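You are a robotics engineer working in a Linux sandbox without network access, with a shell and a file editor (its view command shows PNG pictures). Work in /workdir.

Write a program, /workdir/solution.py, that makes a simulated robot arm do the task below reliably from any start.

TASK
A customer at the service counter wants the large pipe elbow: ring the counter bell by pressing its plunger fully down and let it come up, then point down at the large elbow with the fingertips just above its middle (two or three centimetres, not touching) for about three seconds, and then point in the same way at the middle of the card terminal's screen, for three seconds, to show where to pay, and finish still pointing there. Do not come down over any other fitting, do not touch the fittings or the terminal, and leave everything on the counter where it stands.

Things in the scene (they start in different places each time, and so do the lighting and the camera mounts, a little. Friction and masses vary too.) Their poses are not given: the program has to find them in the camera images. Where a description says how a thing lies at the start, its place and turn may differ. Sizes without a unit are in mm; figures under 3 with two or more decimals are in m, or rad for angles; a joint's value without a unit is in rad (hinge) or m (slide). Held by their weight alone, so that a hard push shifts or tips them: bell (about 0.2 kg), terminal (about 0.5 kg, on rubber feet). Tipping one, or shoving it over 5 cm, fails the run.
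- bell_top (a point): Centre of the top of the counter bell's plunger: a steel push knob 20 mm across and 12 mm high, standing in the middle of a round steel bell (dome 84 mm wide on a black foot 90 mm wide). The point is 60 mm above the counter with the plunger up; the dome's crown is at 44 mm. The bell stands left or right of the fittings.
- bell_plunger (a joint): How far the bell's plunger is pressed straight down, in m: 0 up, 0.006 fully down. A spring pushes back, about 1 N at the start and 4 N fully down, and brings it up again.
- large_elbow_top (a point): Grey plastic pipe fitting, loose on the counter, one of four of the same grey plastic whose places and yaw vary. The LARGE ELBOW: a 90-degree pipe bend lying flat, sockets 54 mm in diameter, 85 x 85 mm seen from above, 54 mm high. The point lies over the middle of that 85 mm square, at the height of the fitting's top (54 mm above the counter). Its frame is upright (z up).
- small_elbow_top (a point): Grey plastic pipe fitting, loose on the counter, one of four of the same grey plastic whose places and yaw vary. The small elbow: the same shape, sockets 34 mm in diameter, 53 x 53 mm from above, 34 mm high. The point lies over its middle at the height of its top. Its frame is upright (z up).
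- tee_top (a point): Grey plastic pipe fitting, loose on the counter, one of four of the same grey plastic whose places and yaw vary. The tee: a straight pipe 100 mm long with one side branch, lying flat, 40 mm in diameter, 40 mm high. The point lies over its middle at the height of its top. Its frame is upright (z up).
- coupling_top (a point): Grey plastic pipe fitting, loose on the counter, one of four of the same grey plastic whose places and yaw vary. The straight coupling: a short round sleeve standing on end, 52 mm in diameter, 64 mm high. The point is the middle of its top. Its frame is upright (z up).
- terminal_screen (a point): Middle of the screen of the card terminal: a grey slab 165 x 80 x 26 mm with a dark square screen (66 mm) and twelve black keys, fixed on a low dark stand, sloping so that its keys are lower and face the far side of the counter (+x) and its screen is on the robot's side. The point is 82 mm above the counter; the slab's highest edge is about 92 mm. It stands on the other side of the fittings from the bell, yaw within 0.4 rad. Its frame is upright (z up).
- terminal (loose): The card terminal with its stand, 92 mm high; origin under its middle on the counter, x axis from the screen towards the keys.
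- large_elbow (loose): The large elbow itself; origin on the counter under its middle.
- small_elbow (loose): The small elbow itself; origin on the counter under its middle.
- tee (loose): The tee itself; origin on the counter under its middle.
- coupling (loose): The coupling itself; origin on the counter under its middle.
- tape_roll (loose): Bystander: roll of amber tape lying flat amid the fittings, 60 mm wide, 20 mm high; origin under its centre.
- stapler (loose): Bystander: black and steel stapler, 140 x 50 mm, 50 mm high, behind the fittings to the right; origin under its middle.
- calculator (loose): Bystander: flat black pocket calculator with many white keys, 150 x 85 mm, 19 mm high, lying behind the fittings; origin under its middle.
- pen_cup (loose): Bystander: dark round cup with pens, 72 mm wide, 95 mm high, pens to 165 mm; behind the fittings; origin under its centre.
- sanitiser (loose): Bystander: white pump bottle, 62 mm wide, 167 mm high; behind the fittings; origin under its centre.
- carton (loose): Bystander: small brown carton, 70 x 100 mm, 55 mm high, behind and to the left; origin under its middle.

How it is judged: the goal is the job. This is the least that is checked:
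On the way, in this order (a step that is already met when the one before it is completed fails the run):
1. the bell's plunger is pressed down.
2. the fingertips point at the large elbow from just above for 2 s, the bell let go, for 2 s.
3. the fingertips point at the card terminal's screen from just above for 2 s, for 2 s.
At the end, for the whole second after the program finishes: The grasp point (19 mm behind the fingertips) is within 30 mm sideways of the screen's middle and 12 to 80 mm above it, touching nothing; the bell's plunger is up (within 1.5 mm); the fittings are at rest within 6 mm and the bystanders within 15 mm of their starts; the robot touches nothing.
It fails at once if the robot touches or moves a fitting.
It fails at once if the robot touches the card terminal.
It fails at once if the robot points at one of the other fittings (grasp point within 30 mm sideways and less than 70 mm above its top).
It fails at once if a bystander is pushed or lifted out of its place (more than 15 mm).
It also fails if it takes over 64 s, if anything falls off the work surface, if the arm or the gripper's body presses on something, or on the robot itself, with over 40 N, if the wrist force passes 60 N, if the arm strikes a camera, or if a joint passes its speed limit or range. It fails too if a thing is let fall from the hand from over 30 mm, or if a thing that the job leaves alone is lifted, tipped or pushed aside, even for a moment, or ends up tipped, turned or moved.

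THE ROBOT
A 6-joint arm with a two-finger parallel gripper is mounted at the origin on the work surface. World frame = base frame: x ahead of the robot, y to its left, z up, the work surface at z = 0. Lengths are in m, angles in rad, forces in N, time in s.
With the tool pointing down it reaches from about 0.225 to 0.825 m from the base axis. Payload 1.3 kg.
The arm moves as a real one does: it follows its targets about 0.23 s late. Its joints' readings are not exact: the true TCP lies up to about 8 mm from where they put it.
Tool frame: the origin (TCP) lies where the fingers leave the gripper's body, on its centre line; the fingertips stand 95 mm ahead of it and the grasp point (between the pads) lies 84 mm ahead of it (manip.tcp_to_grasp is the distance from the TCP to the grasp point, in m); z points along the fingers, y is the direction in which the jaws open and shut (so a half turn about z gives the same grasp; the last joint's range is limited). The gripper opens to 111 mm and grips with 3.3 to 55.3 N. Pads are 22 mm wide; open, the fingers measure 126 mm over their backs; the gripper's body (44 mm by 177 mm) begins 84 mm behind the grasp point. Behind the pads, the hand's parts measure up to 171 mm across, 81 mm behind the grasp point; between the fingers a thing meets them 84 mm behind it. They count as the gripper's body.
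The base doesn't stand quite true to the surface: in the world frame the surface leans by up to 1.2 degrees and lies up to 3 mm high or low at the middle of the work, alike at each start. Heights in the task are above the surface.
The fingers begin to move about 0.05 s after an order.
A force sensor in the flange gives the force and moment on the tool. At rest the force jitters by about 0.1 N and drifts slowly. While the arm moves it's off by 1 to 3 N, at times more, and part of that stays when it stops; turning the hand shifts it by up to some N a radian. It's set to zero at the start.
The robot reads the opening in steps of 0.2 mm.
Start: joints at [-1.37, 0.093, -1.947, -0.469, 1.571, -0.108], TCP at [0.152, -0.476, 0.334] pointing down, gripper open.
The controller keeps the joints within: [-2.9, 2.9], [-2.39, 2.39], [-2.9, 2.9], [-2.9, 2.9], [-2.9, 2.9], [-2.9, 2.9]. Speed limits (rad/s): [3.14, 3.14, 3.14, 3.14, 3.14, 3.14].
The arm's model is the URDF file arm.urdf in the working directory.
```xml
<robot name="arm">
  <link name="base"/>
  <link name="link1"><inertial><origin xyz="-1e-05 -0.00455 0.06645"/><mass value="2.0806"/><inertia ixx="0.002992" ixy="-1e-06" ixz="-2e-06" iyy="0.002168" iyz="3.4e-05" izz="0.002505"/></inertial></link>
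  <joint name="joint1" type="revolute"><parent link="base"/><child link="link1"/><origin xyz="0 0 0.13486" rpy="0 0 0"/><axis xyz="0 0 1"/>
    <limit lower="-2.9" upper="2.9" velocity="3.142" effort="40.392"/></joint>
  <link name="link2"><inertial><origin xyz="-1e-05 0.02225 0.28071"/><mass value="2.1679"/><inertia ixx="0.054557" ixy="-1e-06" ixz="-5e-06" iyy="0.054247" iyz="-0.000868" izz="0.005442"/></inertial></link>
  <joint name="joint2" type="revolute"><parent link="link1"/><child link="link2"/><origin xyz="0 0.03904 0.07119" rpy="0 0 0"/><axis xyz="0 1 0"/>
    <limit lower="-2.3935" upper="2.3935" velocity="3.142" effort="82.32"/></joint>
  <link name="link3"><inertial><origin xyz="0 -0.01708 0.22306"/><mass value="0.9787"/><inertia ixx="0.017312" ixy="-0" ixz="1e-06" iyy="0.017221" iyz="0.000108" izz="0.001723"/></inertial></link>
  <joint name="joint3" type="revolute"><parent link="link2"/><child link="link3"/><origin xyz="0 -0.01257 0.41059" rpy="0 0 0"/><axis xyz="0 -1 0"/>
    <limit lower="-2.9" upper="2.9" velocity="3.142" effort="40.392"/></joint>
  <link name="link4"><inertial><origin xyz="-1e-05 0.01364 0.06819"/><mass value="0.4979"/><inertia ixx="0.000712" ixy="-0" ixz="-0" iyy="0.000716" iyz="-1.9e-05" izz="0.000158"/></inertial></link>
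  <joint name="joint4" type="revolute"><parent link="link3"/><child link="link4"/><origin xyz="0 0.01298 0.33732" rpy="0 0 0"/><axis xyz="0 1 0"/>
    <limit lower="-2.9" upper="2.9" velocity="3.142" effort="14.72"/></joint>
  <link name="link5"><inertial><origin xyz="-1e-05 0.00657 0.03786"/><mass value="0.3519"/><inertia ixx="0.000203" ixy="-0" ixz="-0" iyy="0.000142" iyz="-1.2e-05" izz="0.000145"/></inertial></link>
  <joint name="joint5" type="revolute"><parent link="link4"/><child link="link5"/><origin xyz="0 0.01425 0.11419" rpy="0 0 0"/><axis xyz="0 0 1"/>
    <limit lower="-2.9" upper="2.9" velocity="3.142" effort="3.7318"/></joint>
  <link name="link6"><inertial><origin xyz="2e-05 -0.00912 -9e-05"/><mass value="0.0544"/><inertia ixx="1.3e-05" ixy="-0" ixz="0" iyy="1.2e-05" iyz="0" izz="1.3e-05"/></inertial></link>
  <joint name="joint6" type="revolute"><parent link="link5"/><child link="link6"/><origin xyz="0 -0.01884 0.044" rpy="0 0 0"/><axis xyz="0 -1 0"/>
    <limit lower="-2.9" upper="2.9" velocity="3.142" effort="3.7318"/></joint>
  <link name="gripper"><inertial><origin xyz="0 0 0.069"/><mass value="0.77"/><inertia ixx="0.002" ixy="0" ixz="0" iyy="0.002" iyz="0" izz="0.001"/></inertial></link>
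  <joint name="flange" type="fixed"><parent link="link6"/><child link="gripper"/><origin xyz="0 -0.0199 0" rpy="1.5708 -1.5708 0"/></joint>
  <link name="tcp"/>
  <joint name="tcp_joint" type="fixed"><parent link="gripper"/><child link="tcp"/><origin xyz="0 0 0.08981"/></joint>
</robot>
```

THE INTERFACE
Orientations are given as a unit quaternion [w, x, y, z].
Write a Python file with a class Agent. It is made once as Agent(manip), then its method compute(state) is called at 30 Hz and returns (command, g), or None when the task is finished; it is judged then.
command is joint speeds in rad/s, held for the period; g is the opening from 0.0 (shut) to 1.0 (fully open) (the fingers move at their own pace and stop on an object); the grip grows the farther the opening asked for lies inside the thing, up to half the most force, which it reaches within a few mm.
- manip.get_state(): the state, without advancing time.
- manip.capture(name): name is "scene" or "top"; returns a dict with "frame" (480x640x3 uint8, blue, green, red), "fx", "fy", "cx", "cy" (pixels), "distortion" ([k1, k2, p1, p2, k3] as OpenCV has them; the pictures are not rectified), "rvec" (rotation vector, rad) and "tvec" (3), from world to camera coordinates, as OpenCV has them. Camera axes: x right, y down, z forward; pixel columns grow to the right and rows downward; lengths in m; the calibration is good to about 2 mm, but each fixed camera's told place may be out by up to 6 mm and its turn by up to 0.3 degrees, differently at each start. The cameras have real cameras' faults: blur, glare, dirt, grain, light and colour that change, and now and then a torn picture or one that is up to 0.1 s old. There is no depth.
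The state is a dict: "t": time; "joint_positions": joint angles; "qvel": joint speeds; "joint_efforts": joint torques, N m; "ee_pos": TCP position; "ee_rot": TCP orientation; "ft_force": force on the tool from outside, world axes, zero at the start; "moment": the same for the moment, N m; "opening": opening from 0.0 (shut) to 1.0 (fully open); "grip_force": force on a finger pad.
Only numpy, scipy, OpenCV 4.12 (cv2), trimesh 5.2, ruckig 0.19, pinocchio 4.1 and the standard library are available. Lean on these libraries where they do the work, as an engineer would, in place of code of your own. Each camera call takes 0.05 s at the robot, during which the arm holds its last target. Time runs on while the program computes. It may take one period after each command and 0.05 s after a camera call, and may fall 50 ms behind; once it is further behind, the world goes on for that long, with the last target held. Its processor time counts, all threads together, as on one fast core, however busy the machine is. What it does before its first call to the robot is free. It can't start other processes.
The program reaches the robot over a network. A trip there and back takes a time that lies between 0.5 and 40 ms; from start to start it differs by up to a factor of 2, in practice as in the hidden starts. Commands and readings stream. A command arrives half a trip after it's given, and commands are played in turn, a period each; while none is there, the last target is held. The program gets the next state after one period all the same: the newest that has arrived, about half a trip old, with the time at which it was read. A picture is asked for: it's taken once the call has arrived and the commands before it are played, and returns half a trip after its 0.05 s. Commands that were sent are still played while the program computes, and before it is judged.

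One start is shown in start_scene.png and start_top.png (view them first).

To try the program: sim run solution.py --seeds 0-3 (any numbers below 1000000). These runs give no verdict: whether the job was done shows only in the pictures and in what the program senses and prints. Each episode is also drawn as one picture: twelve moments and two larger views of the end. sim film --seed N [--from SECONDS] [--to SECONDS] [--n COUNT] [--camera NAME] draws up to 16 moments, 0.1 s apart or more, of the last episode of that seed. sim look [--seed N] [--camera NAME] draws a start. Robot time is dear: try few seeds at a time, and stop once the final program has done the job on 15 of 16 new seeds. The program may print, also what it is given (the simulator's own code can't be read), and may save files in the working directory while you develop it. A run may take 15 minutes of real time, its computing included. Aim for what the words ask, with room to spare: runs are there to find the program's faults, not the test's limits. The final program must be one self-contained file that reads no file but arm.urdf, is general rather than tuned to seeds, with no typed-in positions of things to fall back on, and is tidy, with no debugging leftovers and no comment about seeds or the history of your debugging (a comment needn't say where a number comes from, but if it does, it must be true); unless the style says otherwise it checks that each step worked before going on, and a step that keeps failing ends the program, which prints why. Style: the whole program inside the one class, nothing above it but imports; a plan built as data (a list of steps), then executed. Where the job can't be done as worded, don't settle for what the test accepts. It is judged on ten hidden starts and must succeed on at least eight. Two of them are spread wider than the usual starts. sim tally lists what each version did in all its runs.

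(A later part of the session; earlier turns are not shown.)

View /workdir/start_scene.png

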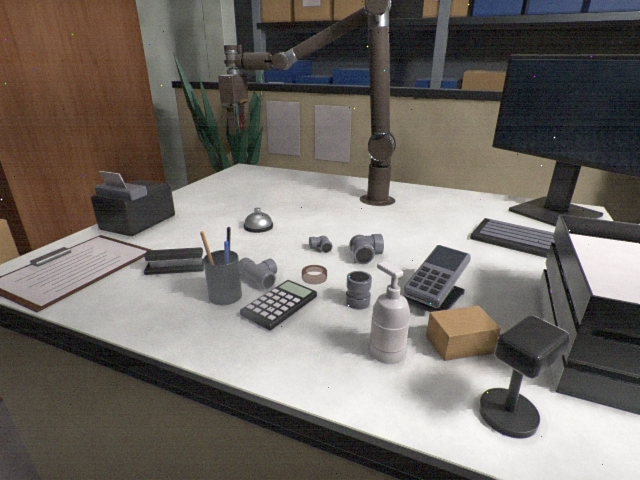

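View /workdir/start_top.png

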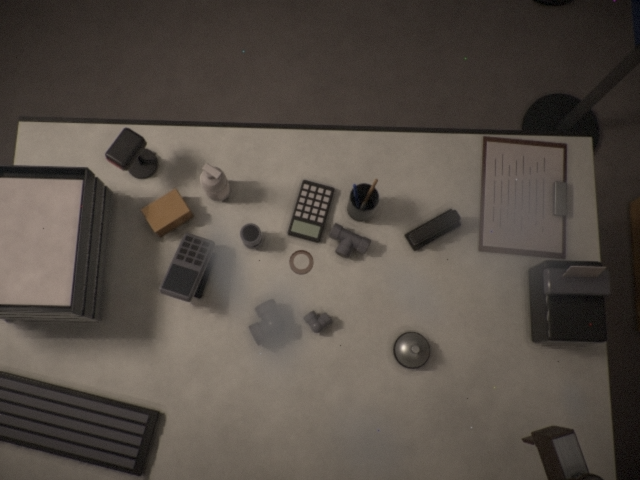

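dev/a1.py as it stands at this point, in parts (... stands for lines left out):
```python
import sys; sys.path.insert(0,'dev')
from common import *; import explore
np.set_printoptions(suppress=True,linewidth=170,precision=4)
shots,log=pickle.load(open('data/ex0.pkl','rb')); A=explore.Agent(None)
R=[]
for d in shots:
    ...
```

```bash
cd /workdir; cat > solution.py <<'E'
"""Ring the counter bell, point at the large pipe elbow, then at the card terminal's screen."""
import cv2
import numpy as np
import pinocchio as pin
import ruckig
import trimesh
from scipy import ndimage, optimize
from scipy.spatial.transform import Rotation


class Agent:
    """Finds the things, and its own hand, by matching their 3D outlines in both cameras.

    All sightings feed one least-squares fit of the cameras' errors, the counter's lean and the
    things' places, so that the targets come out in the frame in which the arm reads its joints.
    A pose is (x, y, z, yaw); the hand's is that of its shut fingertips, pointing straight down.
    Steps are generators that yield joint speeds and raise StepFailed when their check fails.
    """

    class StepFailed(Exception):
        """A step did not work and may be tried again; the message says why."""

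    class Collision(Exception):
        """The hand met something where there should be nothing; the job is given up."""

    DT = 1 / 30
    TRIES = 3
    CAMERAS = ("top", "scene")
    FINGER_LENGTH = 0.095
    TRAVEL_HEIGHT = 0.21     # of the fingertips, clear of the bottle and the pens
    LOOK_GAP = 0.06          # fingertips over a target while the hand is sighted
    PLUNGER_TRAVEL = 0.006
    CELL = 0.003             # grid of the coarse search
    DIRECTIONS = 24          # edge directions told apart in the coarse search
    CLEAR_VIEW = 0.5         # share of an outline that must be seen for a sighting to count

    def __init__(self, manip):
        cv2.setNumThreads(1)
        self.manip = manip
        self.model = pin.buildModelFromUrdf("arm.urdf")
        self.data = self.model.createData()
        self.tcp = self.model.getFrameId("tcp")
        self.shapes = self.make_shapes()
        self.forget()
        self.state = self.joints = self.pose = None
        self.plan = [
            (self.get_ready, {}),
            (self.survey, {}),
            (self.go_over, dict(name="bell")),
            (self.aim, dict(name="bell")),
            (self.ring, {}),
            (self.go_over, dict(name="large_elbow")),
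            (self.aim, dict(name="large_elbow")),
            (self.point, dict(name="large_elbow", gap=0.025, seconds=3.0)),
            (self.go_over, dict(name="terminal")),
            (self.aim, dict(name="terminal")),
            (self.point, dict(name="terminal", gap=0.025, seconds=3.0)),
        ]
        self.routine = self.execute()

    def compute(self, state):
        self.state = state
        speeds = next(self.routine, None)
        return None if speeds is None else (speeds, 0.0)

    def execute(self):
        try:
            for step, arguments in self.plan:
                label = f"{step.__name__} {arguments.get('name', '')}".strip()
                for attempt in range(1, self.TRIES + 1):
                    try:
                        yield from step(**arguments)
                        break
                    except self.StepFailed as failure:
                        print(f"{label}, try {attempt}: {failure}")
                        if attempt == self.TRIES:
                            raise
            print("Done: rang the bell, showed the large elbow, pointing at the terminal's screen.")
        except (self.StepFailed, self.Collision) as failure:
            print(f"Stopped at '{label}': {failure}")
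            yield from self.rise(guarded=False)

    # ------------------------------------------------------------------ steps

    def get_ready(self):
        """Shuts the fingers and takes the settled joints as the start of all motion."""
        yield from self.wait(0.9)
        self.joints = np.array(self.state["joint_positions"])
        self.pose = self.hand_pose()
        self.require(self.state["opening"] < 0.05, "the fingers have not shut")

    def survey(self):
        """Finds the plain shapes first: they tie the cameras together for the harder elbow."""
        self.forget()
        self.look(5)
        for name in ("bell", "terminal"):
            self.register(name, self.identify(name, count=6, reach=11))
        self.adjust()
        try:
            self.register("coupling", self.identify("coupling", count=6, reach=4))
            self.adjust()
        except self.StepFailed:
            print("The coupling is not clearly seen; going on without it as a landmark.")
        self.register("large_elbow", self.identify("large_elbow", count=80, reach=2))
        self.adjust()
        yield from self.wait(0.1)

    def go_over(self, name):
        """Rises, crosses at travel height and comes straight down to look height."""
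        goal = self.over(name, self.LOOK_GAP)
        yield from self.rise()
        yield from self.move([*goal[:2], self.TRAVEL_HEIGHT, goal[3]], 0.35)
        yield from self.move(goal, 0.2)
        yield from self.settle()

    def aim(self, name):
        """Sights the hand just over the target and refits, which takes out the local errors."""
        seen = self.sight_hand()
        if "top" not in seen:
            yield from self.move(self.pose + [0, 0, 0.015, 0], 0.1)
            yield from self.settle()
            raise self.StepFailed("the top camera does not show the hand clearly")
        self.sightings += [(camera, "hand", pixel, self.hand_pose()[:3])
                           for camera, pixel in seen.items()]
        self.adjust()
        self.require(np.linalg.norm(self.over(name, 0)[:2] - self.pose[:2]) < 0.035,
                     "the cameras and the arm disagree by more than they can")
        yield from self.wait(0.1)

    def ring(self):
        """Presses the plunger to its stop by feel and lets it up again."""
        knob = self.over("bell", 0)
        yield from self.move(knob + [0, 0, 0.012, 0], 0.1)
        yield from self.settle()
        unloaded = yield from self.mean_force(0.3)
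        trace = []
        while self.pose[2] > knob[2] - self.PLUNGER_TRAVEL - 0.009:
            trace.append((self.hand_pose()[2], self.state["ft_force"][2] - unloaded))
            if trace[-1][1] > 5.5:
                break
            yield self.track(self.pose - [0, 0, 0.006 * self.DT, 0])
        # The target leads the lagging arm; taking some of that back keeps the press gentle.
        yield self.track(self.pose + [0, 0, 0.0006, 0])
        yield from self.wait(0.1)
        held = (yield from self.mean_force(0.3)) - unloaded
        bottom = self.hand_pose()[:3]
        yield from self.move(knob + [0, 0, 0.015, 0], 0.05, guarded=False)
        yield from self.settle()
        left = (yield from self.mean_force(0.2)) - unloaded
        depth, force = np.array(trace).T - [[bottom[2]], [0]]
        on_spring = force[(depth > 0.0015) & (depth < 0.004)]
        if held < 4.5 or len(on_spring) == 0 or np.median(on_spring) < 1.2:
            yield from self.move(self.over("bell", self.LOOK_GAP), 0.1)
            yield from self.settle()
            yield from self.aim("bell")
            raise self.StepFailed(f"did not feel the spring and then its stop ({held:.1f} N)")
        self.require(left < 2.5, f"still {left:.1f} N on the fingers after letting go")
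        self.felt.append(bottom - [0, 0, self.shapes["bell"]["top"] - self.PLUNGER_TRAVEL])
        self.adjust()

    def point(self, name, gap, seconds):
        """Holds the fingertips `gap` over the target, checking that they stay there, untouched."""
        goal = self.over(name, gap)
        yield from self.move(goal, 0.08)
        yield from self.settle()
        start, unloaded = self.state["t"], self.state["ft_force"][2]
        while self.state["t"] < start + seconds:
            self.require(np.linalg.norm(self.hand_pose()[:3] - goal[:3]) < 0.003,
                         "the fingertips left their place")
            self.guard(unloaded, 3.0)
            yield np.zeros(6)

    def require(self, condition, complaint):
        if not condition:
            raise self.StepFailed(complaint)

    # ------------------------------------------------------------------ motion

    def over(self, name, gap):
        """The hand's pose `gap` over a target.

        The hand's long body lies across the counter, clear of the tall things at the back,
        and turns by degrees to lie along it near the trays and the printer at the sides.
        """
        x, y, z, _ = self.things[name]
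        yaw = np.sign(y) * np.interp(abs(y), [0.30, 0.38], [0, 1.2])
        return np.array([x, y, z + self.shapes[name]["top"] + gap, yaw])

    def hand_pose(self):
        pin.framesForwardKinematics(self.model, self.data, np.array(self.state["joint_positions"]))
        tool = self.data.oMf[self.tcp]
        tip = tool.translation + self.FINGER_LENGTH * tool.rotation[:, 2]
        return np.array([*tip, np.arctan2(tool.rotation[1, 0], tool.rotation[0, 0])])

    def track(self, pose):
        """The joint speeds that take the arm's target to `pose` in one period."""
        goal = pin.SE3(pin.rpy.rpyToMatrix(np.pi, 0.0, pose[3]),
                       pose[:3] + [0, 0, self.FINGER_LENGTH])
        joints = self.joints.copy()
        for _ in range(4):
            jacobian = pin.computeFrameJacobian(self.model, self.data, joints, self.tcp)
            pin.framesForwardKinematics(self.model, self.data, joints)
            error = pin.log6(self.data.oMf[self.tcp].actInv(goal)).vector
            joints += np.linalg.solve(jacobian.T @ jacobian + 1e-5 * np.eye(6), jacobian.T @ error)
        speeds = (joints - self.joints) / self.DT
        speeds /= max(1.0, np.abs(speeds).max() / 2.2)
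        self.joints, self.pose = self.joints + speeds * self.DT, pose
        return speeds

    def move(self, goal, speed, guarded=True):
        """A smooth straight move, stopped by any clear push from below."""
        planner, path = ruckig.Ruckig(4), ruckig.Trajectory(4)
        request = ruckig.InputParameter(4)
        request.current_position, request.target_position = list(self.pose), list(goal)
        request.max_velocity = [speed] * 3 + [1.2]
        request.max_acceleration = [0.7] * 3 + [3.0]
        request.max_jerk = [3.5] * 3 + [15.0]
        request.synchronization = ruckig.Synchronization.Phase
        planner.calculate(request, path)
        unloaded = self.state["ft_force"][2]
        for time in np.arange(self.DT, path.duration + self.DT, self.DT):
            if guarded:
                self.guard(unloaded, 12.0)
            yield self.track(np.array(path.at_time(min(time, path.duration))[0]))

    def rise(self, guarded=True):
        if self.pose[2] < self.TRAVEL_HEIGHT:
            yield from self.move([*self.pose[:2], self.TRAVEL_HEIGHT, self.pose[3]], 0.25, guarded)

    def guard(self, unloaded, limit):
        push = self.state["ft_force"][2] - unloaded
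        if push > limit:
            raise self.Collision(f"unexpected push of {push:.0f} N on the hand")

    def settle(self):
        """Waits until the lagging arm stands still at its target."""
        deadline = self.state["t"] + 2.0
        while (np.linalg.norm(self.hand_pose()[:3] - self.pose[:3]) > 0.0015
               or np.abs(self.state["qvel"]).max() > 0.01):
            self.require(self.state["t"] < deadline, "the arm did not reach its target")
            yield np.zeros(6)

    def wait(self, seconds):
        for _ in range(round(seconds / self.DT)):
            yield np.zeros(6)

    def mean_force(self, seconds):
        readings = []
        for still in self.wait(seconds):
            yield still
            readings.append(self.state["ft_force"][2])
        return np.mean(readings)

    # ------------------------------------------------------------------ shapes

    @staticmethod
    def tube(start, end, radius):
        angle = np.linspace(0, 2 * np.pi, 24, endpoint=False)
        ring = radius * np.c_[np.cos(angle), np.sin(angle)] @ np.linalg.svd([end - start])[2][1:]
        return np.vstack([start + ring, end + ring])

    @staticmethod
    def box(centre, size):
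        return (np.array(list(np.ndindex(2, 2, 2))) - 0.5) * size + centre

    def make_shapes(self):
        """Each thing as convex `solids` and dark flat `marks` (corners, facing direction).

        `top` is the height of the point aimed at and `level` that of the outline seen from above.
        `span` is the half width of the strip searched. `reversed` is how much an edge counts,
        per camera, where the thing is the brighter side, as grey plastic is against a shadow.
        """
        tube, box = self.tube, self.box
        ball = np.array(trimesh.creation.icosphere(2).vertices)
        up = np.array([0, 0, 1.0])

        hub = np.array([-0.0155, -0.0155, 0.027])
        elbow, mouths = [hub + 0.026 * ball], []
        for axis in np.eye(3)[:2]:
            mouth = hub + 0.058 * axis
            elbow += [tube(hub, mouth, 0.024), tube(mouth - 0.024 * axis, mouth, 0.027)]
            mouths.append((tube(mouth - 1e-5 * axis, mouth, 0.021), axis))

        slope, screen, rounding = Rotation.from_euler("y", 0.28), 0.082 * up, 0.008
        slab = box([0.042, 0, -0.014], np.array([0.165, 0.08, 0.026]) - 2 * rounding)
        slab = (slab[:, None] + rounding * trimesh.creation.icosphere(1).vertices).reshape(-1, 3)
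        panels = [box([0, 0, 0], [0.066, 0.066, 0])]
        panels += [box([0.053 + 0.0175 * row, 0.022 * column, 0.001], [0.011, 0.016, 0])
                   for row in range(4) for column in (-1, 0, 1)]

        dome = ball[ball[:, 2] >= 0] * [0.042, 0.042, 0.032] + 0.012 * up
        fingers = np.vstack([box(0 * up, [0.018, 0.012, 0]), box(0.08 * up, [0.022, 0.024, 0])])
        usual = dict(marks=[], yaws=[0.0], span=0.52, reversed=dict(top=0.5, scene=0.3))
        return {
            "bell": dict(
                usual, top=0.06, level=0.01,
                solids=[tube(0 * up, 0.01 * up, 0.045), dome, tube(0.048 * up, 0.06 * up, 0.01)]),
            "terminal": dict(
                usual, top=0.082, level=0.065, yaws=np.linspace(-0.6, 0.6, 17),
                solids=[slope.apply(slab) + screen, box([0.036, 0, 0.005], [0.12, 0.088, 0.01])],
                marks=[(slope.apply(panel) + screen, slope.apply(up)) for panel in panels]),
            "coupling": dict(
                usual, top=0.064, level=0.05, span=0.36, solids=[tube(0 * up, 0.064 * up, 0.026)],
                marks=[(tube(0.0639 * up, 0.064 * up, 0.02), up)]),
            "large_elbow": dict(
                usual, top=0.054, level=0.027, span=0.36, solids=elbow, marks=mouths,
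                yaws=np.arange(0, 2 * np.pi, np.pi / 18), reversed=dict(top=1.0, scene=0.3)),
            "hand": dict(
                usual, level=0.13, solids=[box(0.1335 * up, [0.044, 0.177, 0.077]), fingers],
                reversed=dict(top=0.5, scene=1.0)),
        }

    # ------------------------------------------------------------------ pictures

    @staticmethod
    def place(points, pose):
        cos, sin = np.cos(pose[3]), np.sin(pose[3])
        return points @ np.array([[cos, sin, 0], [-sin, cos, 0], [0, 0, 1]]) + pose[:3]

    @staticmethod
    def sample(image, pixels):
        grid = pixels.reshape(-1, pixels.shape[-2], 2).astype(np.float32)
        return cv2.remap(image, grid, None, cv2.INTER_LINEAR)

    def project(self, camera, points, error=None):
        """Pixels of world points; `error` is the camera's (turn, shift), by default as fitted.

        Written out because cv2.projectPoints, which always adds a Jacobian, is too slow for grids.
        """
        lens = self.lenses[camera]
        error = self.camera_errors[camera] if error is None else error
        turn = cv2.Rodrigues(error[:3])[0]
        local = points @ (turn @ cv2.Rodrigues(lens["rvec"])[0]).T + turn @ lens["tvec"] + error[3:]
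        x, y = local[..., 0] / local[..., 2], local[..., 1] / local[..., 2]
        k1, k2, p1, p2, k3 = lens["distortion"]
        r2 = x * x + y * y
        radial = 1 + r2 * (k1 + r2 * (k2 + r2 * k3))
        u = x * radial + 2 * p1 * x * y + p2 * (r2 + 2 * x * x)
        v = y * radial + 2 * p2 * x * y + p1 * (r2 + 2 * y * y)
        return np.stack([lens["fx"] * u + lens["cx"], lens["fy"] * v + lens["cy"]], -1)

    def look(self, count):
        """Takes new pictures; their median drops grain and torn frames."""
        shots = [[self.manip.capture(camera) for camera in self.CAMERAS] for _ in range(count)]
        for camera, series in zip(self.CAMERAS, zip(*shots)):
            grey = np.median([cv2.cvtColor(s["frame"], cv2.COLOR_BGR2GRAY) for s in series], 0)
            self.lenses[camera] = series[0]
            self.slopes[camera], self.edges[camera] = self.edge_fields(grey.astype(np.float32))

    def edge_fields(self, grey):
        """Brightness gradients twice: smooth for fine fitting, and thinned to even crests."""
        grey = cv2.GaussianBlur(grey, (0, 0), 0.7)
        gradient = np.dstack([cv2.Scharr(grey, -1, 1, 0), cv2.Scharr(grey, -1, 0, 1)]) / 32
        gradient /= cv2.GaussianBlur(grey, (0, 0), 3)[..., None] + 10
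        size = np.hypot(gradient[..., 0], gradient[..., 1]) + 1e-9
        direction = gradient / size[..., None]
        pixels = np.dstack(np.indices(grey.shape, np.float32)[::-1])
        beside = np.maximum(*[self.sample(size, pixels + d * direction) for d in (-1.5, 1.5)])
        crest = np.minimum(size / (1.15 * beside + 1e-9), 1) ** 4
        return (gradient / np.hypot(size, 0.15)[..., None],
                gradient * (crest / np.hypot(size, 0.012))[..., None])

    @staticmethod
    def agreement(edges, normals, reversed_weight):
        """From 0 to 1: how clearly there is an edge with this outward normal."""
        size = np.hypot(edges[..., 0], edges[..., 1]) + 1e-9
        cos = (edges[..., 0] * normals[..., 0] + edges[..., 1] * normals[..., 1]) / size
        return size * np.abs(cos) ** 6 * np.where(cos > 0, 1, reversed_weight).astype(np.float32)

    # ------------------------------------------------------------------ outline matching

    def outline(self, name, pose, project):
        """Points (thing's frame) along the silhouette and marks, with outward picture normals."""
        solids = self.shapes[name]["solids"]
        sight = -np.cross(*(project(pose[:3] + 1e-3 * np.eye(3)) - project(pose[:3])).T)
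        sight = self.place(sight / np.linalg.norm(sight), [0, 0, 0, -pose[3]])
        marks = [mark for mark, facing in self.shapes[name]["marks"] if facing @ sight > 0.4]
        hulls = []
        for part in solids + marks:
            pixels = project(self.place(part, pose))
            ring = cv2.convexHull(pixels.astype(np.float32), returnPoints=False)[:, 0]
            ring = np.append(ring, ring[0])
            sides = np.diff(pixels[ring], axis=0)
            lengths = np.linalg.norm(sides, axis=1) + 1e-9
            normals = sides[:, ::-1] * [1, -1] / lengths[:, None]
            hulls.append((part[ring], pixels[ring], normals, np.r_[0, np.cumsum(lengths)]))
        all_points, all_normals = [], []
        for i, (corners, pixels, normals, arc) in enumerate(hulls):
            along = np.arange(0.5, arc[-1], 1.0 if i < len(solids) else 2.0)
            side = np.searchsorted(arc, along) - 1
            share = ((along - arc[side]) / np.diff(arc)[side])[:, None]
            spots = pixels[side] + share * np.diff(pixels, axis=0)[side]
            shown = np.ones(len(along), bool)
            for j, (_, other, outward, _) in enumerate(hulls[:len(solids)]):
                if j != i and i < len(solids):
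                    distance = (spots @ outward.T - (other[:-1] * outward).sum(1)).max(1)
                    shown &= distance > (0.05 if j < i else -0.05)
            all_points.append((corners[side] + share * np.diff(corners, axis=0)[side])[shown])
            all_normals.append(normals[side][shown])
        return np.vstack(all_points), np.vstack(all_normals)

    def search(self, name, count):
        """The best poses of a thing in a coarse sweep of the top picture over places and yaws."""
        shape, pad = self.shapes[name], 50
        xs, ys = [np.arange(low - pad * self.CELL, high + pad * self.CELL, self.CELL)
                  for low, high in ((0.25, 0.78), (-shape["span"], shape["span"]))]
        x, y = np.meshgrid(xs, ys)
        pixels = self.project("top", np.dstack([x, y, np.full_like(x, shape["level"])]))
        axes = np.array([np.diff(pixels, axis=k).mean((0, 1)) for k in (1, 0)])
        axes /= np.linalg.norm(axes, axis=1, keepdims=True)
        edges = self.sample(self.edges["top"], pixels)
        cross = cv2.getStructuringElement(cv2.MORPH_CROSS, (3, 3))
        step = 2 * np.pi / self.DIRECTIONS
        maps = []
        for angle in step * np.arange(self.DIRECTIONS):
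            normal = np.float32([np.cos(angle), np.sin(angle)] @ axes)
            found = self.agreement(edges, normal, shape["reversed"]["top"])
            maps.append(cv2.GaussianBlur(cv2.dilate(found, cross), (3, 3), 0))
        rows, columns = len(ys) - 2 * pad, len(xs) - 2 * pad
        scores = np.zeros((len(shape["yaws"]), rows, columns), np.float32)
        for score, yaw in zip(scores, shape["yaws"]):
            pose = np.array([0, 0, 0, yaw])
            points, normals = self.outline(name, pose, lambda p: p[..., :2] * [1, -1] / self.CELL)
            cells = np.round(self.place(points, pose)[:, :2] / self.CELL).astype(int) + pad
            bins = np.round(np.arctan2(-normals[:, 1], normals[:, 0]) / step).astype(int)
            for (j, i), k in zip(cells, bins):
                score += maps[k][i:i + rows, j:j + columns]
            score /= len(points)
        for other in {"bell", "terminal"} & set(self.things):
            middle = self.place(np.vstack(self.shapes[other]["solids"]).mean(0), self.things[other])
            scores[:, np.hypot(x - middle[0], y - middle[1])[pad:-pad, pad:-pad] < 0.065] = 0
        peaks = np.argwhere((scores == ndimage.maximum_filter(scores, (5, 7, 7), mode="wrap"))
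                            & (scores > 0))
        peaks = peaks[np.argsort(-scores[tuple(peaks.T)])[:count]]
        return [np.array([*self.on_counter([xs[j + pad], ys[i + pad]]), shape["yaws"][k]])
                for k, i, j in peaks]

    def match(self, name, camera, pose, reach, turn=False):
        """Slides an outline up to `reach` pixels, and perhaps turns it, onto the picture.

        Returns the share of it that lies on edges, the pixel of its `level` point, and its yaw.
        """
        shape = self.shapes[name]
        weight = shape["reversed"][camera]
        points, normals = self.outline(name, pose, lambda p: self.project(camera, p))
        pixels = self.project(camera, self.place(points, pose))
        per_turn = self.project(camera, self.place(points, pose + [0, 0, 0, 0.04])) - pixels

        def changed(change):
            return pixels + change[:2] + (change[2] * per_turn if turn else 0)

        def support(spots):
            return np.max([self.agreement(self.sample(self.edges[camera], spots + d * normals),
                                          normals, weight) for d in (-0.6, 0, 0.6)], 0).mean(1)

        def misfit(change):
            slope = (self.sample(self.slopes[camera], changed(change)) * normals).sum(-1)
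            return -np.maximum(slope, -weight * slope).mean()

        shifts = np.array(list(np.ndindex(2 * reach + 1, 2 * reach + 1)), float) - reach
        start = shifts[support(pixels + shifts[:, None]).argmax()]
        start = np.append(start, 0.0) if turn else start
        change = optimize.minimize(misfit, start, method="Nelder-Mead", options=dict(
            initial_simplex=np.vstack([start, start + 0.7 * np.eye(len(start))]),
            xatol=0.05, fatol=1e-3)).x
        return (support(changed(change))[0],
                self.project(camera, pose[:3] + [0, 0, shape["level"]]) + change[:2],
                pose[3] + (0.04 * change[2] if turn else 0))

    def identify(self, name, count, reach):
        """Tries the top camera's candidates in both cameras and returns a clear winner.

        `reach` is how far, in pixels, the scene camera may still disagree with the top one.
        """
        shape, found = self.shapes[name], []
        for pose in self.search(name, count):
            for _ in range(2):
                above, top_pixel, yaw = self.match(name, "top", pose, 2, len(shape["yaws"]) > 1)
                near = self.project("top", pose[:3] + [0, 0, shape["level"]] + 1e-3 * np.eye(3, k=-1))
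                shift = 1e-3 * np.linalg.solve((near[1:] - near[0]).T, top_pixel - near[0])
                pose = np.array([*self.on_counter(pose[:2] + shift), yaw])
            aside, scene_pixel, _ = self.match(name, "scene", pose, reach)
            found.append(dict(score=0.6 * above + 0.4 * aside, pose=pose,
                              top=(above, top_pixel), scene=(aside, scene_pixel)))
        best = max(found, key=lambda candidate: candidate["score"])
        rival = max([other["score"] for other in found
                     if np.linalg.norm(other["pose"][:2] - best["pose"][:2]) > 0.05], default=0)
        self.dbg = (best, rival, found)
        self.require(best["score"] > max(0.45, rival + 0.02),
                     f"no clear {name}: best match {best['score']:.2f}, next {rival:.2f}")
        return best

    def sight_hand(self):
        """Where the resting hand is in each camera that shows it clearly."""
        self.look(3)
        matches = {camera: self.match("hand", camera, self.hand_pose(), 10)
                   for camera in self.CAMERAS}
        return {camera: pixel for camera, (share, pixel, _) in matches.items() if share > 0.35}

    # ------------------------------------------------------------------ joint fit

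    def forget(self):
        self.lenses, self.slopes, self.edges = {}, {}, {}
        self.camera_errors = {camera: np.zeros(6) for camera in self.CAMERAS}
        self.lean = np.zeros(3)      # the counter's height at x = 0.5, y = 0, and its two slopes
        self.things = {}             # name: pose
        self.sightings = []          # (camera, name, pixel, fingertips if it is the hand)
        self.felt = []               # points of the counter known by touch

    def register(self, name, found):
        self.things[name] = found["pose"]
        self.sightings += [(camera, name, found[camera][1], None) for camera in self.CAMERAS
                           if camera == "top" or found[camera][0] > self.CLEAR_VIEW]

    def on_counter(self, place, lean=None):
        height, slope_x, slope_y = self.lean if lean is None else lean
        return np.array([*place, height + slope_x * (place[0] - 0.5) + slope_y * place[1]])

    def adjust(self):
        """Fits the cameras' errors, the counter and the things' places to all measurements."""
        spread = np.r_[np.full(12, 0.005), 0.004, 0.012, 0.012]

        def unpack(x):
            errors = x[:15] * spread
            return (dict(zip(self.CAMERAS, errors[:12].reshape(2, 6))), errors[12:],
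                    dict(zip(self.things, x[15:].reshape(-1, 2) / 100)))

        def residuals(x):
            errors, lean, places = unpack(x)
            misses = [(self.on_counter(point[:2], lean)[2] - point[2]) / 0.0007
                      for point in self.felt]
            for camera, name, pixel, fingertips in self.sightings:
                foot = fingertips if name == "hand" else self.on_counter(places[name], lean)
                point = foot + [0, 0, self.shapes[name]["level"]]
                misses += list((self.project(camera, point, errors[camera]) - pixel) / 0.5)
            misses = np.array(misses)
            return np.r_[x[:15], misses / (1 + (misses / 2) ** 2) ** 0.25]   # outliers count less

        start = np.r_[np.zeros(15), [100 * v for pose in self.things.values() for v in pose[:2]]]
        fit = optimize.least_squares(residuals, start, ftol=1e-4)
        self.camera_errors, self.lean, places = unpack(fit.x)
        for name, place in places.items():
            self.things[name][:3] = self.on_counter(place)
E
cat > dev/t11.py <<'E'
from h import *
from multiprocessing import Pool
import solution
def one(i):
    d=load(i); a=fresh(d); t=time.process_time(); o='%2d'%i; log=[]
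    f=a.identify
    def ident(name,**k):
        try: return f(name,**k)
        finally: b,r,L=a.dbg; log.append(' | %s %.2f %.2f s%.2f r%.2f #%d'%(name[:4],b['top'][0],b['scene'][0],b['score'],r,min(k for k,l in enumerate(L) if np.linalg.norm(l['pose'][:2]-b['pose'][:2])<.004)))
    a.identify=ident
    try: list(a.survey())
    except a.StepFailed as e: return o+''.join(log)+str(e),None
    A=draw(a,d,[(n,p) for n,p in a.things.items()],3)
    T={n:np.hstack([cv2.getRectSubPix(im,(225,225),tuple(map(float,3*a.project(c,a.things[n][:3]+[.03*(n=='terminal'),0,.03])))) for im,c in zip(A,a.CAMERAS)]) for n in('bell','terminal','large_elbow')}
    return o+''.join(log)+' %s %s %.1f'%(a.things['large_elbow'][:2].round(3),a.lean,time.process_time()-t),T
if __name__=='__main__':
  R=Pool(4).map(one,range(48))
  for o,_ in R: print(o)
  for n in('bell','terminal','large_elbow'):
    T=[r[1][n] if r[1] else np.zeros((225,450,3),np.uint8) for r in R]
    cv2.imwrite(f'pics/o_{n}.png',cv2.resize(np.vstack([np.hstack(T[5*j:5*j+5]+[0*T[0]]*(5-len(T[5*j:5*j+5]))) for j in range(10)]),None,fx=.85,fy=.85,interpolation=cv2.INTER_AREA))
E
cat > dev/t12.py <<'E'
from h import *
shots,log=pickle.load(open('data/ex0.pkl','rb')); R=[]
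for d in shots[1:]:
    a=fresh(d); a.state=d['state']; a.look(3); p=a.hand_pose(); r=[]; o=str(p.round(3))
    for c in a.CAMERAS:
        s,px,_=a.match('hand',c,p,10); off=px-a.project(c,p[:3]+[0,0,.13]); o+=' %s %.2f %s'%(c,s,off.round(2))
        P,n=a.outline('hand',p,lambda P:a.project(c,P)); uv=a.project(c,a.place(P,p))+off; ctr=np.round(uv.mean(0))
        im=cv2.resize(cv2.getRectSubPix(med(d[c]),(121,121),tuple(map(float,ctr))),None,fx=4,fy=4,interpolation=cv2.INTER_CUBIC); im=cv2.normalize(im,None,0,255,cv2.NORM_MINMAX)
        for u in uv[::2]: cv2.circle(im,tuple(np.round((u-ctr+60)*4+1.5).astype(int)),1,(0,255,0),-1)
        r.append(im)
    print(o); R.append(np.vstack(r))
cv2.imwrite('pics/z.png',np.vstack([np.hstack(R[:4]),np.hstack(R[4:]+[R[0]*0])]))
E
cd dev; export OMP_NUM_THREADS=1; python t11.py; python t12.py
```

View /workdir/pics/z.png

```text
The coupling is not clearly seen; going on without it as a landmark.
The coupling is not clearly seen; going on without it as a landmark.
 0 | bell 0.91 0.87 s0.90 r0.41 #0 | term 0.72 0.66 s0.69 r0.45 #0 | coup 0.72 0.73 s0.72 r0.52 #0 | larg 0.67 0.76 s0.71 r0.46 #0 [0.481 0.04 ] [-0.0011 -0.0035  0.0093] 2.2
 1 | bell 0.88 0.80 s0.85 r0.39 #0 | term 0.76 0.66 s0.72 r0.39 #0 | coup 0.65 0.62 s0.64 r0.54 #1 | larg 0.77 0.64 s0.71 r0.49 #0 [ 0.523 -0.142] [ 0.0019 -0.0002  0.014 ] 2.2
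 2 | bell 0.91 0.73 s0.84 r0.42 #0 | term 0.65 0.66 s0.65 r0.38 #0 | coup 0.65 0.82 s0.72 r0.57 #0 | larg 0.73 0.86 s0.78 r0.45 #0 [ 0.468 -0.079] [-0.0001 -0.0052  0.0132] 2.4
 3 | bell 0.88 0.65 s0.79 r0.38 #0 | term 0.73 0.71 s0.72 r0.41 #0 | coup 0.53 0.77 s0.63 r0.55 #0 | larg 0.64 0.69 s0.66 r0.43 #3 [0.473 0.008] [-0.0001  0.0077  0.0087] 2.0
 4 | bell 0.86 0.58 s0.75 r0.40 #0 | term 0.73 0.68 s0.71 r0.40 #0 | coup 0.68 0.81 s0.73 r0.50 #0 | larg 0.78 0.65 s0.73 r0.42 #0 [ 0.643 -0.174] [ 0.0003 -0.0013  0.0109] 2.8
 5 | bell 0.91 0.86 s0.89 r0.39 #0 | term 0.65 0.71 s0.67 r0.39 #0 | coup 0.60 0.83 s0.69 r0.58 #0 | larg 0.47 0.61 s0.53 r0.42 #2 [0.449 0.141] [ 0.0008 -0.0009  0.0127] 2.1
 6 | bell 0.89 0.82 s0.86 r0.38 #0 | term 0.75 0.66 s0.71 r0.36 #0 | coup 0.71 0.81 s0.75 r0.57 #1 | larg 0.72 0.67 s0.70 r0.45 #0 [0.573 0.175] [ 0.0006 -0.0007  0.0104] 2.4
 7 | bell 0.92 0.81 s0.88 r0.39 #0 | term 0.67 0.66 s0.67 r0.39 #0 | coup 0.59 0.74 s0.65 r0.53 #1 | larg 0.79 0.56 s0.70 r0.49 #0 [0.615 0.194] [0.     0.0012 0.0097] 2.2
 8 | bell 0.87 0.79 s0.84 r0.45 #0 | term 0.75 0.67 s0.72 r0.37 #0 | coup 0.63 0.63 s0.63 r0.55 #0 | larg 0.77 0.51 s0.67 r0.45 #0 [0.596 0.064] [-0.0009  0.0004  0.0082] 2.1
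 9 | bell 0.62 0.81 s0.70 r0.44 #0 | term 0.66 0.60 s0.63 r0.36 #0 | coup 0.58 0.57 s0.58 r0.56 #1 | larg 0.60 0.72 s0.65 r0.40 #2 [0.409 0.149] [0.0006 0.0011 0.0118] 2.4
10 | bell 0.91 0.84 s0.88 r0.43 #0 | term 0.66 0.75 s0.70 r0.39 #0 | coup 0.63 0.83 s0.71 r0.56 #1 | larg 0.73 0.73 s0.73 r0.45 #0 [ 0.439 -0.174] [-0.      0.0011  0.0137] 2.1
11 | bell 0.87 0.86 s0.87 r0.38 #0 | term 0.64 0.70 s0.67 r0.31 #0 | coup 0.60 0.86 s0.70 r0.56 #1 | larg 0.50 0.56 s0.52 r0.44 #5 [0.616 0.211] [-0.0006  0.0026  0.0094] 2.4
12 | bell 0.83 0.87 s0.85 r0.41 #0 | term 0.75 0.67 s0.72 r0.38 #0 | coup 0.73 0.82 s0.77 r0.53 #0 | larg 0.67 0.76 s0.70 r0.45 #6 [ 0.582 -0.012] [-0.0002 -0.0017  0.0098] 2.3
13 | bell 0.90 0.80 s0.86 r0.38 #0 | term 0.54 0.59 s0.56 r0.38 #1 | coup 0.65 0.82 s0.71 r0.52 #1 | larg 0.57 0.82 s0.67 r0.44 #2 [0.384 0.204] [0.001  0.0035 0.0095] 2.4
14 | bell 0.88 0.88 s0.88 r0.40 #0 | term 0.74 0.67 s0.71 r0.42 #0 | coup 0.66 0.80 s0.71 r0.59 #1 | larg 0.66 0.79 s0.71 r0.44 #0 [ 0.477 -0.032] [-0.0001  0.0002  0.0134] 2.2
15 | bell 0.91 0.84 s0.88 r0.43 #0 | term 0.56 0.58 s0.57 r0.40 #1 | coup 0.77 0.71 s0.75 r0.55 #0 | larg 0.77 0.69 s0.74 r0.43 #0 [ 0.517 -0.1  ] [-0.0004 -0.0042  0.0116] 2.4
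16 | bell 0.89 0.87 s0.89 r0.41 #0 | term 0.70 0.62 s0.67 r0.34 #0 | coup 0.58 0.85 s0.69 r0.56 #1 | larg 0.53 0.45 s0.50 r0.39 #2 [0.696 0.158] [-0.0017 -0.003   0.012 ] 2.5
17 | bell 0.90 0.56 s0.76 r0.40 #0 | term 0.74 0.74 s0.74 r0.36 #0 | coup 0.58 0.82 s0.68 r0.47 #0 | larg 0.66 0.42 s0.56 r0.47 #4 [ 0.665 -0.148] [-0.0005  0.0034  0.0099] 2.4
18 | bell 0.90 0.51 s0.75 r0.36 #0 | term 0.67 0.62 s0.65 r0.43 #0 | coup 0.59 0.87 s0.70 r0.53 #1 | larg 0.59 0.57 s0.58 r0.44 #0 [0.404 0.206] [-0.0008  0.0016  0.0103] 2.4
19 | bell 0.77 0.82 s0.79 r0.40 #0 | term 0.76 0.66 s0.72 r0.36 #0 | coup 0.64 0.70 s0.67 r0.54 #0 | larg 0.71 0.61 s0.67 r0.43 #2 [0.511 0.176] [ 0.0009 -0.0002  0.0104] 2.4
20 | bell 0.89 0.85 s0.87 r0.38 #0 | term 0.76 0.57 s0.69 r0.40 #1 | coup 0.66 0.72 s0.68 r0.56 #0 | larg 0.65 0.74 s0.69 r0.45 #2 [0.624 0.192] [0.0012 0.0052 0.0136] 2.4
21 | bell 0.89 0.86 s0.88 r0.39 #0 | term 0.72 0.74 s0.73 r0.43 #0 | coup 0.52 0.77 s0.62 r0.56 #1 | larg 0.78 0.65 s0.73 r0.44 #0 [ 0.696 -0.132] [0.0003 0.0028 0.0084] 2.3
22 | bell 0.60 0.79 s0.68 r0.41 #0 | term 0.62 0.68 s0.64 r0.41 #2 | coup 0.56 0.83 s0.67 r0.56 #1 | larg 0.66 0.67 s0.66 r0.43 #0 [0.578 0.206] [-0.     -0.0005  0.0125] 2.4
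23 | bell 0.73 0.81 s0.76 r0.40 #0 | term 0.76 0.66 s0.72 r0.37 #0 | coup 0.72 0.81 s0.76 r0.53 #0 | larg 0.65 0.73 s0.68 r0.48 #4 [0.444 0.001] [0.0004 0.     0.0114] 2.2
24 | bell 0.90 0.75 s0.84 r0.42 #0 | term 0.67 0.68 s0.68 r0.38 #0 | coup 0.72 0.29 s0.55 r0.48 #0 | larg 0.78 0.74 s0.76 r0.44 #0 [ 0.692 -0.15 ] [-0.0003 -0.0024  0.0062] 2.1
25 | bell 0.90 0.80 s0.86 r0.42 #0 | term 0.72 0.71 s0.72 r0.40 #0 | coup 0.60 0.72 s0.65 r0.56 #1 | larg 0.70 0.67 s0.69 r0.43 #0 [ 0.447 -0.036] [-0.0006 -0.0022  0.0052] 2.3
26 | bell 0.90 0.77 s0.85 r0.40 #0 | term 0.69 0.64 s0.67 r0.40 #0 | coup 0.47 0.66 s0.55 r0.55 #0 | larg 0.64 0.69 s0.66 r0.48 #2 [0.599 0.025] [-0.0004  0.0004  0.0082] 2.4
27 | bell 0.71 0.83 s0.76 r0.43 #0 | term 0.76 0.67 s0.72 r0.40 #0 | coup 0.71 0.82 s0.76 r0.56 #1 | larg 0.66 0.71 s0.68 r0.44 #0 [0.519 0.007] [-0.0013 -0.0011  0.0134] 1.9
28 | bell 0.90 0.83 s0.87 r0.40 #0 | term 0.63 0.69 s0.65 r0.37 #0 | coup 0.57 0.78 s0.65 r0.54 #1 | larg 0.70 0.62 s0.67 r0.46 #2 [ 0.653 -0.   ] [-0.0004 -0.0027  0.0104] 1.7
29 | bell 0.90 0.80 s0.86 r0.40 #0 | term 0.64 0.69 s0.66 r0.32 #0 | coup 0.64 0.80 s0.71 r0.58 #1 | larg 0.60 0.69 s0.64 r0.48 #2 [0.521 0.033] [-0.0004 -0.0011  0.0077] 1.8
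30 | bell 0.92 0.86 s0.89 r0.42 #0 | term 0.62 0.67 s0.64 r0.42 #1 | coup 0.62 0.84 s0.71 r0.57 #1 | larg 0.80 0.74 s0.78 r0.47 #0 [ 0.652 -0.107] [-0.0003 -0.0012  0.0062] 2.3
31 | bell 0.90 0.68 s0.82 r0.38 #0 | term 0.64 0.63 s0.64 r0.41 #0 | coup 0.70 0.80 s0.74 r0.56 #1 | larg 0.71 0.48 s0.61 r0.45 #0 [0.644 0.169] [ 0.0018 -0.0032  0.0122] 2.4
32 | bell 0.83 0.86 s0.84 r0.39 #0 | term 0.76 0.65 s0.72 r0.39 #0 | coup 0.64 0.69 s0.66 r0.54 #0 | larg 0.64 0.68 s0.66 r0.44 #2 [0.666 0.016] [0.0012 0.0005 0.0083] 1.7
33 | bell 0.91 0.60 s0.78 r0.44 #0 | term 0.76 0.74 s0.75 r0.37 #0 | coup 0.67 0.82 s0.73 r0.56 #1 | larg 0.78 0.32 s0.60 r0.45 #0 [0.643 0.211] [ 0.0004 -0.0035  0.0093] 2.1
34 | bell 0.86 0.80 s0.84 r0.44 #0 | term 0.77 0.67 s0.73 r0.34 #0 | coup 0.65 0.71 s0.67 r0.53 #1 | larg 0.69 0.67 s0.68 r0.44 #2 [ 0.435 -0.073] [ 0.0004 -0.0011  0.0114] 1.6
35 | bell 0.62 0.81 s0.69 r0.39 #0 | term 0.76 0.67 s0.73 r0.37 #0 | coup 0.68 0.45 s0.59 r0.54 #1 | larg 0.82 0.73 s0.78 r0.47 #0 [ 0.607 -0.049] [ 0.0004 -0.0048  0.0089] 1.9
36 | bell 0.92 0.75 s0.85 r0.44 #0 | term 0.73 0.62 s0.69 r0.34 #0 | coup 0.69 0.72 s0.70 r0.56 #1 | larg 0.77 0.82 s0.79 r0.45 #0 [ 0.522 -0.148] [-0.0004  0.0006  0.0048] 2.4
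37 | bell 0.77 0.79 s0.78 r0.40 #0 | term 0.75 0.67 s0.72 r0.44 #0 | coup 0.63 0.82 s0.70 r0.56 #1 | larg 0.72 0.63 s0.68 r0.51 #0 [0.515 0.196] [-0.0005 -0.0012  0.0081] 1.8
38 | bell 0.90 0.84 s0.87 r0.41 #0 | term 0.73 0.62 s0.68 r0.36 #0 | coup 0.61 0.84 s0.70 r0.55 #1 | larg 0.63 0.61 s0.62 r0.47 #0 [0.524 0.076] [0.0014 0.001  0.0076] 1.9
39 | bell 0.88 0.87 s0.88 r0.44 #0 | term 0.74 0.74 s0.74 r0.32 #0 | coup 0.63 0.55 s0.60 r0.54 #0 | larg 0.72 0.75 s0.73 r0.45 #0 [0.435 0.002] [-0.0005 -0.0019  0.0063] 2.4
40 | bell 0.92 0.83 s0.89 r0.46 #0 | term 0.75 0.74 s0.74 r0.33 #0 | coup 0.76 0.30 s0.58 r0.54 #0 | larg 0.68 0.72 s0.69 r0.50 #7 [ 0.566 -0.144] [-0.001  -0.0038  0.0117] 2.0
41 | bell 0.89 0.68 s0.81 r0.41 #0 | term 0.75 0.76 s0.75 r0.34 #0 | coup 0.63 0.74 s0.68 r0.58 #1 | larg 0.63 0.57 s0.60 r0.43 #4 [0.643 0.149] [ 0.0006 -0.0001  0.0113] 1.7
42 | bell 0.75 0.56 s0.68 r0.43 #0 | term 0.68 0.64 s0.66 r0.41 #1 | coup 0.64 0.79 s0.70 r0.51 #0 | larg 0.66 0.83 s0.73 r0.44 #0 [ 0.494 -0.079] [ 0.0005 -0.0036  0.0081] 2.4
43 | bell 0.92 0.66 s0.81 r0.45 #0 | term 0.73 0.72 s0.73 r0.42 #0 | coup 0.63 0.77 s0.69 r0.57 #1 | larg 0.65 0.68 s0.66 r0.46 #4 [ 0.429 -0.05 ] [0.0005 0.0017 0.0121] 2.2
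44 | bell 0.88 0.81 s0.85 r0.41 #0 | term 0.70 0.55 s0.64 r0.39 #0 | coup 0.52 0.76 s0.61 r0.58 #0 | larg 0.55 0.68 s0.60 r0.44 #5 [0.47  0.051] [0.0016 0.001  0.0114] 1.6
45 | bell 0.86 0.83 s0.85 r0.41 #0 | term 0.75 0.64 s0.70 r0.37 #0 | coup 0.57 0.71 s0.63 r0.56 #1 | larg 0.67 0.40 s0.56 r0.45 #0 [0.589 0.159] [-0.0006  0.0005  0.0113] 1.7
46 | bell 0.89 0.85 s0.87 r0.44 #0 | term 0.67 0.70 s0.68 r0.38 #0 | coup 0.61 0.67 s0.63 r0.54 #1 | larg 0.77 0.59 s0.70 r0.48 #0 [ 0.645 -0.098] [ 0.0002 -0.0013  0.0092] 2.3
47 | bell 0.86 0.80 s0.84 r0.37 #0 | term 0.73 0.63 s0.69 r0.39 #0 | coup 0.56 0.81 s0.66 r0.52 #1 | larg 0.66 0.70 s0.67 r0.45 #2 [0.587 0.061] [ 0.0005 -0.0006  0.0123] 2.4
[ 0.329 -0.334  0.02  -0.004] top 0.70 [-2.3   1.16] scene 0.61 [-1.56 -0.09]
[ 0.58  -0.335  0.202 -0.004] top 0.48 [-2.28  0.63] scene 0.65 [-1.28 -3.68]
[ 0.312 -0.003  0.202 -0.004] top 0.78 [-4.76  2.14] scene 0.56 [-0.45 -5.55]
[ 0.312 -0.003  0.02  -0.004] top 0.76 [-4.41  1.1 ] scene 0.55 [-0.82 -1.8 ]
[ 0.574  0.278  0.02  -0.004] top 0.54 [-6.14 -0.54] scene 0.58 [ 0.44 -5.68]
[ 0.304  0.3    0.202 -0.004] top 0.68 [-7.5  2.3] scene 0.62 [ 0.83 -6.28]
[ 0.425  0.261  0.077 -0.004] top 0.70 [-6.34  0.42] scene 0.70 [-0.17 -1.06]
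```

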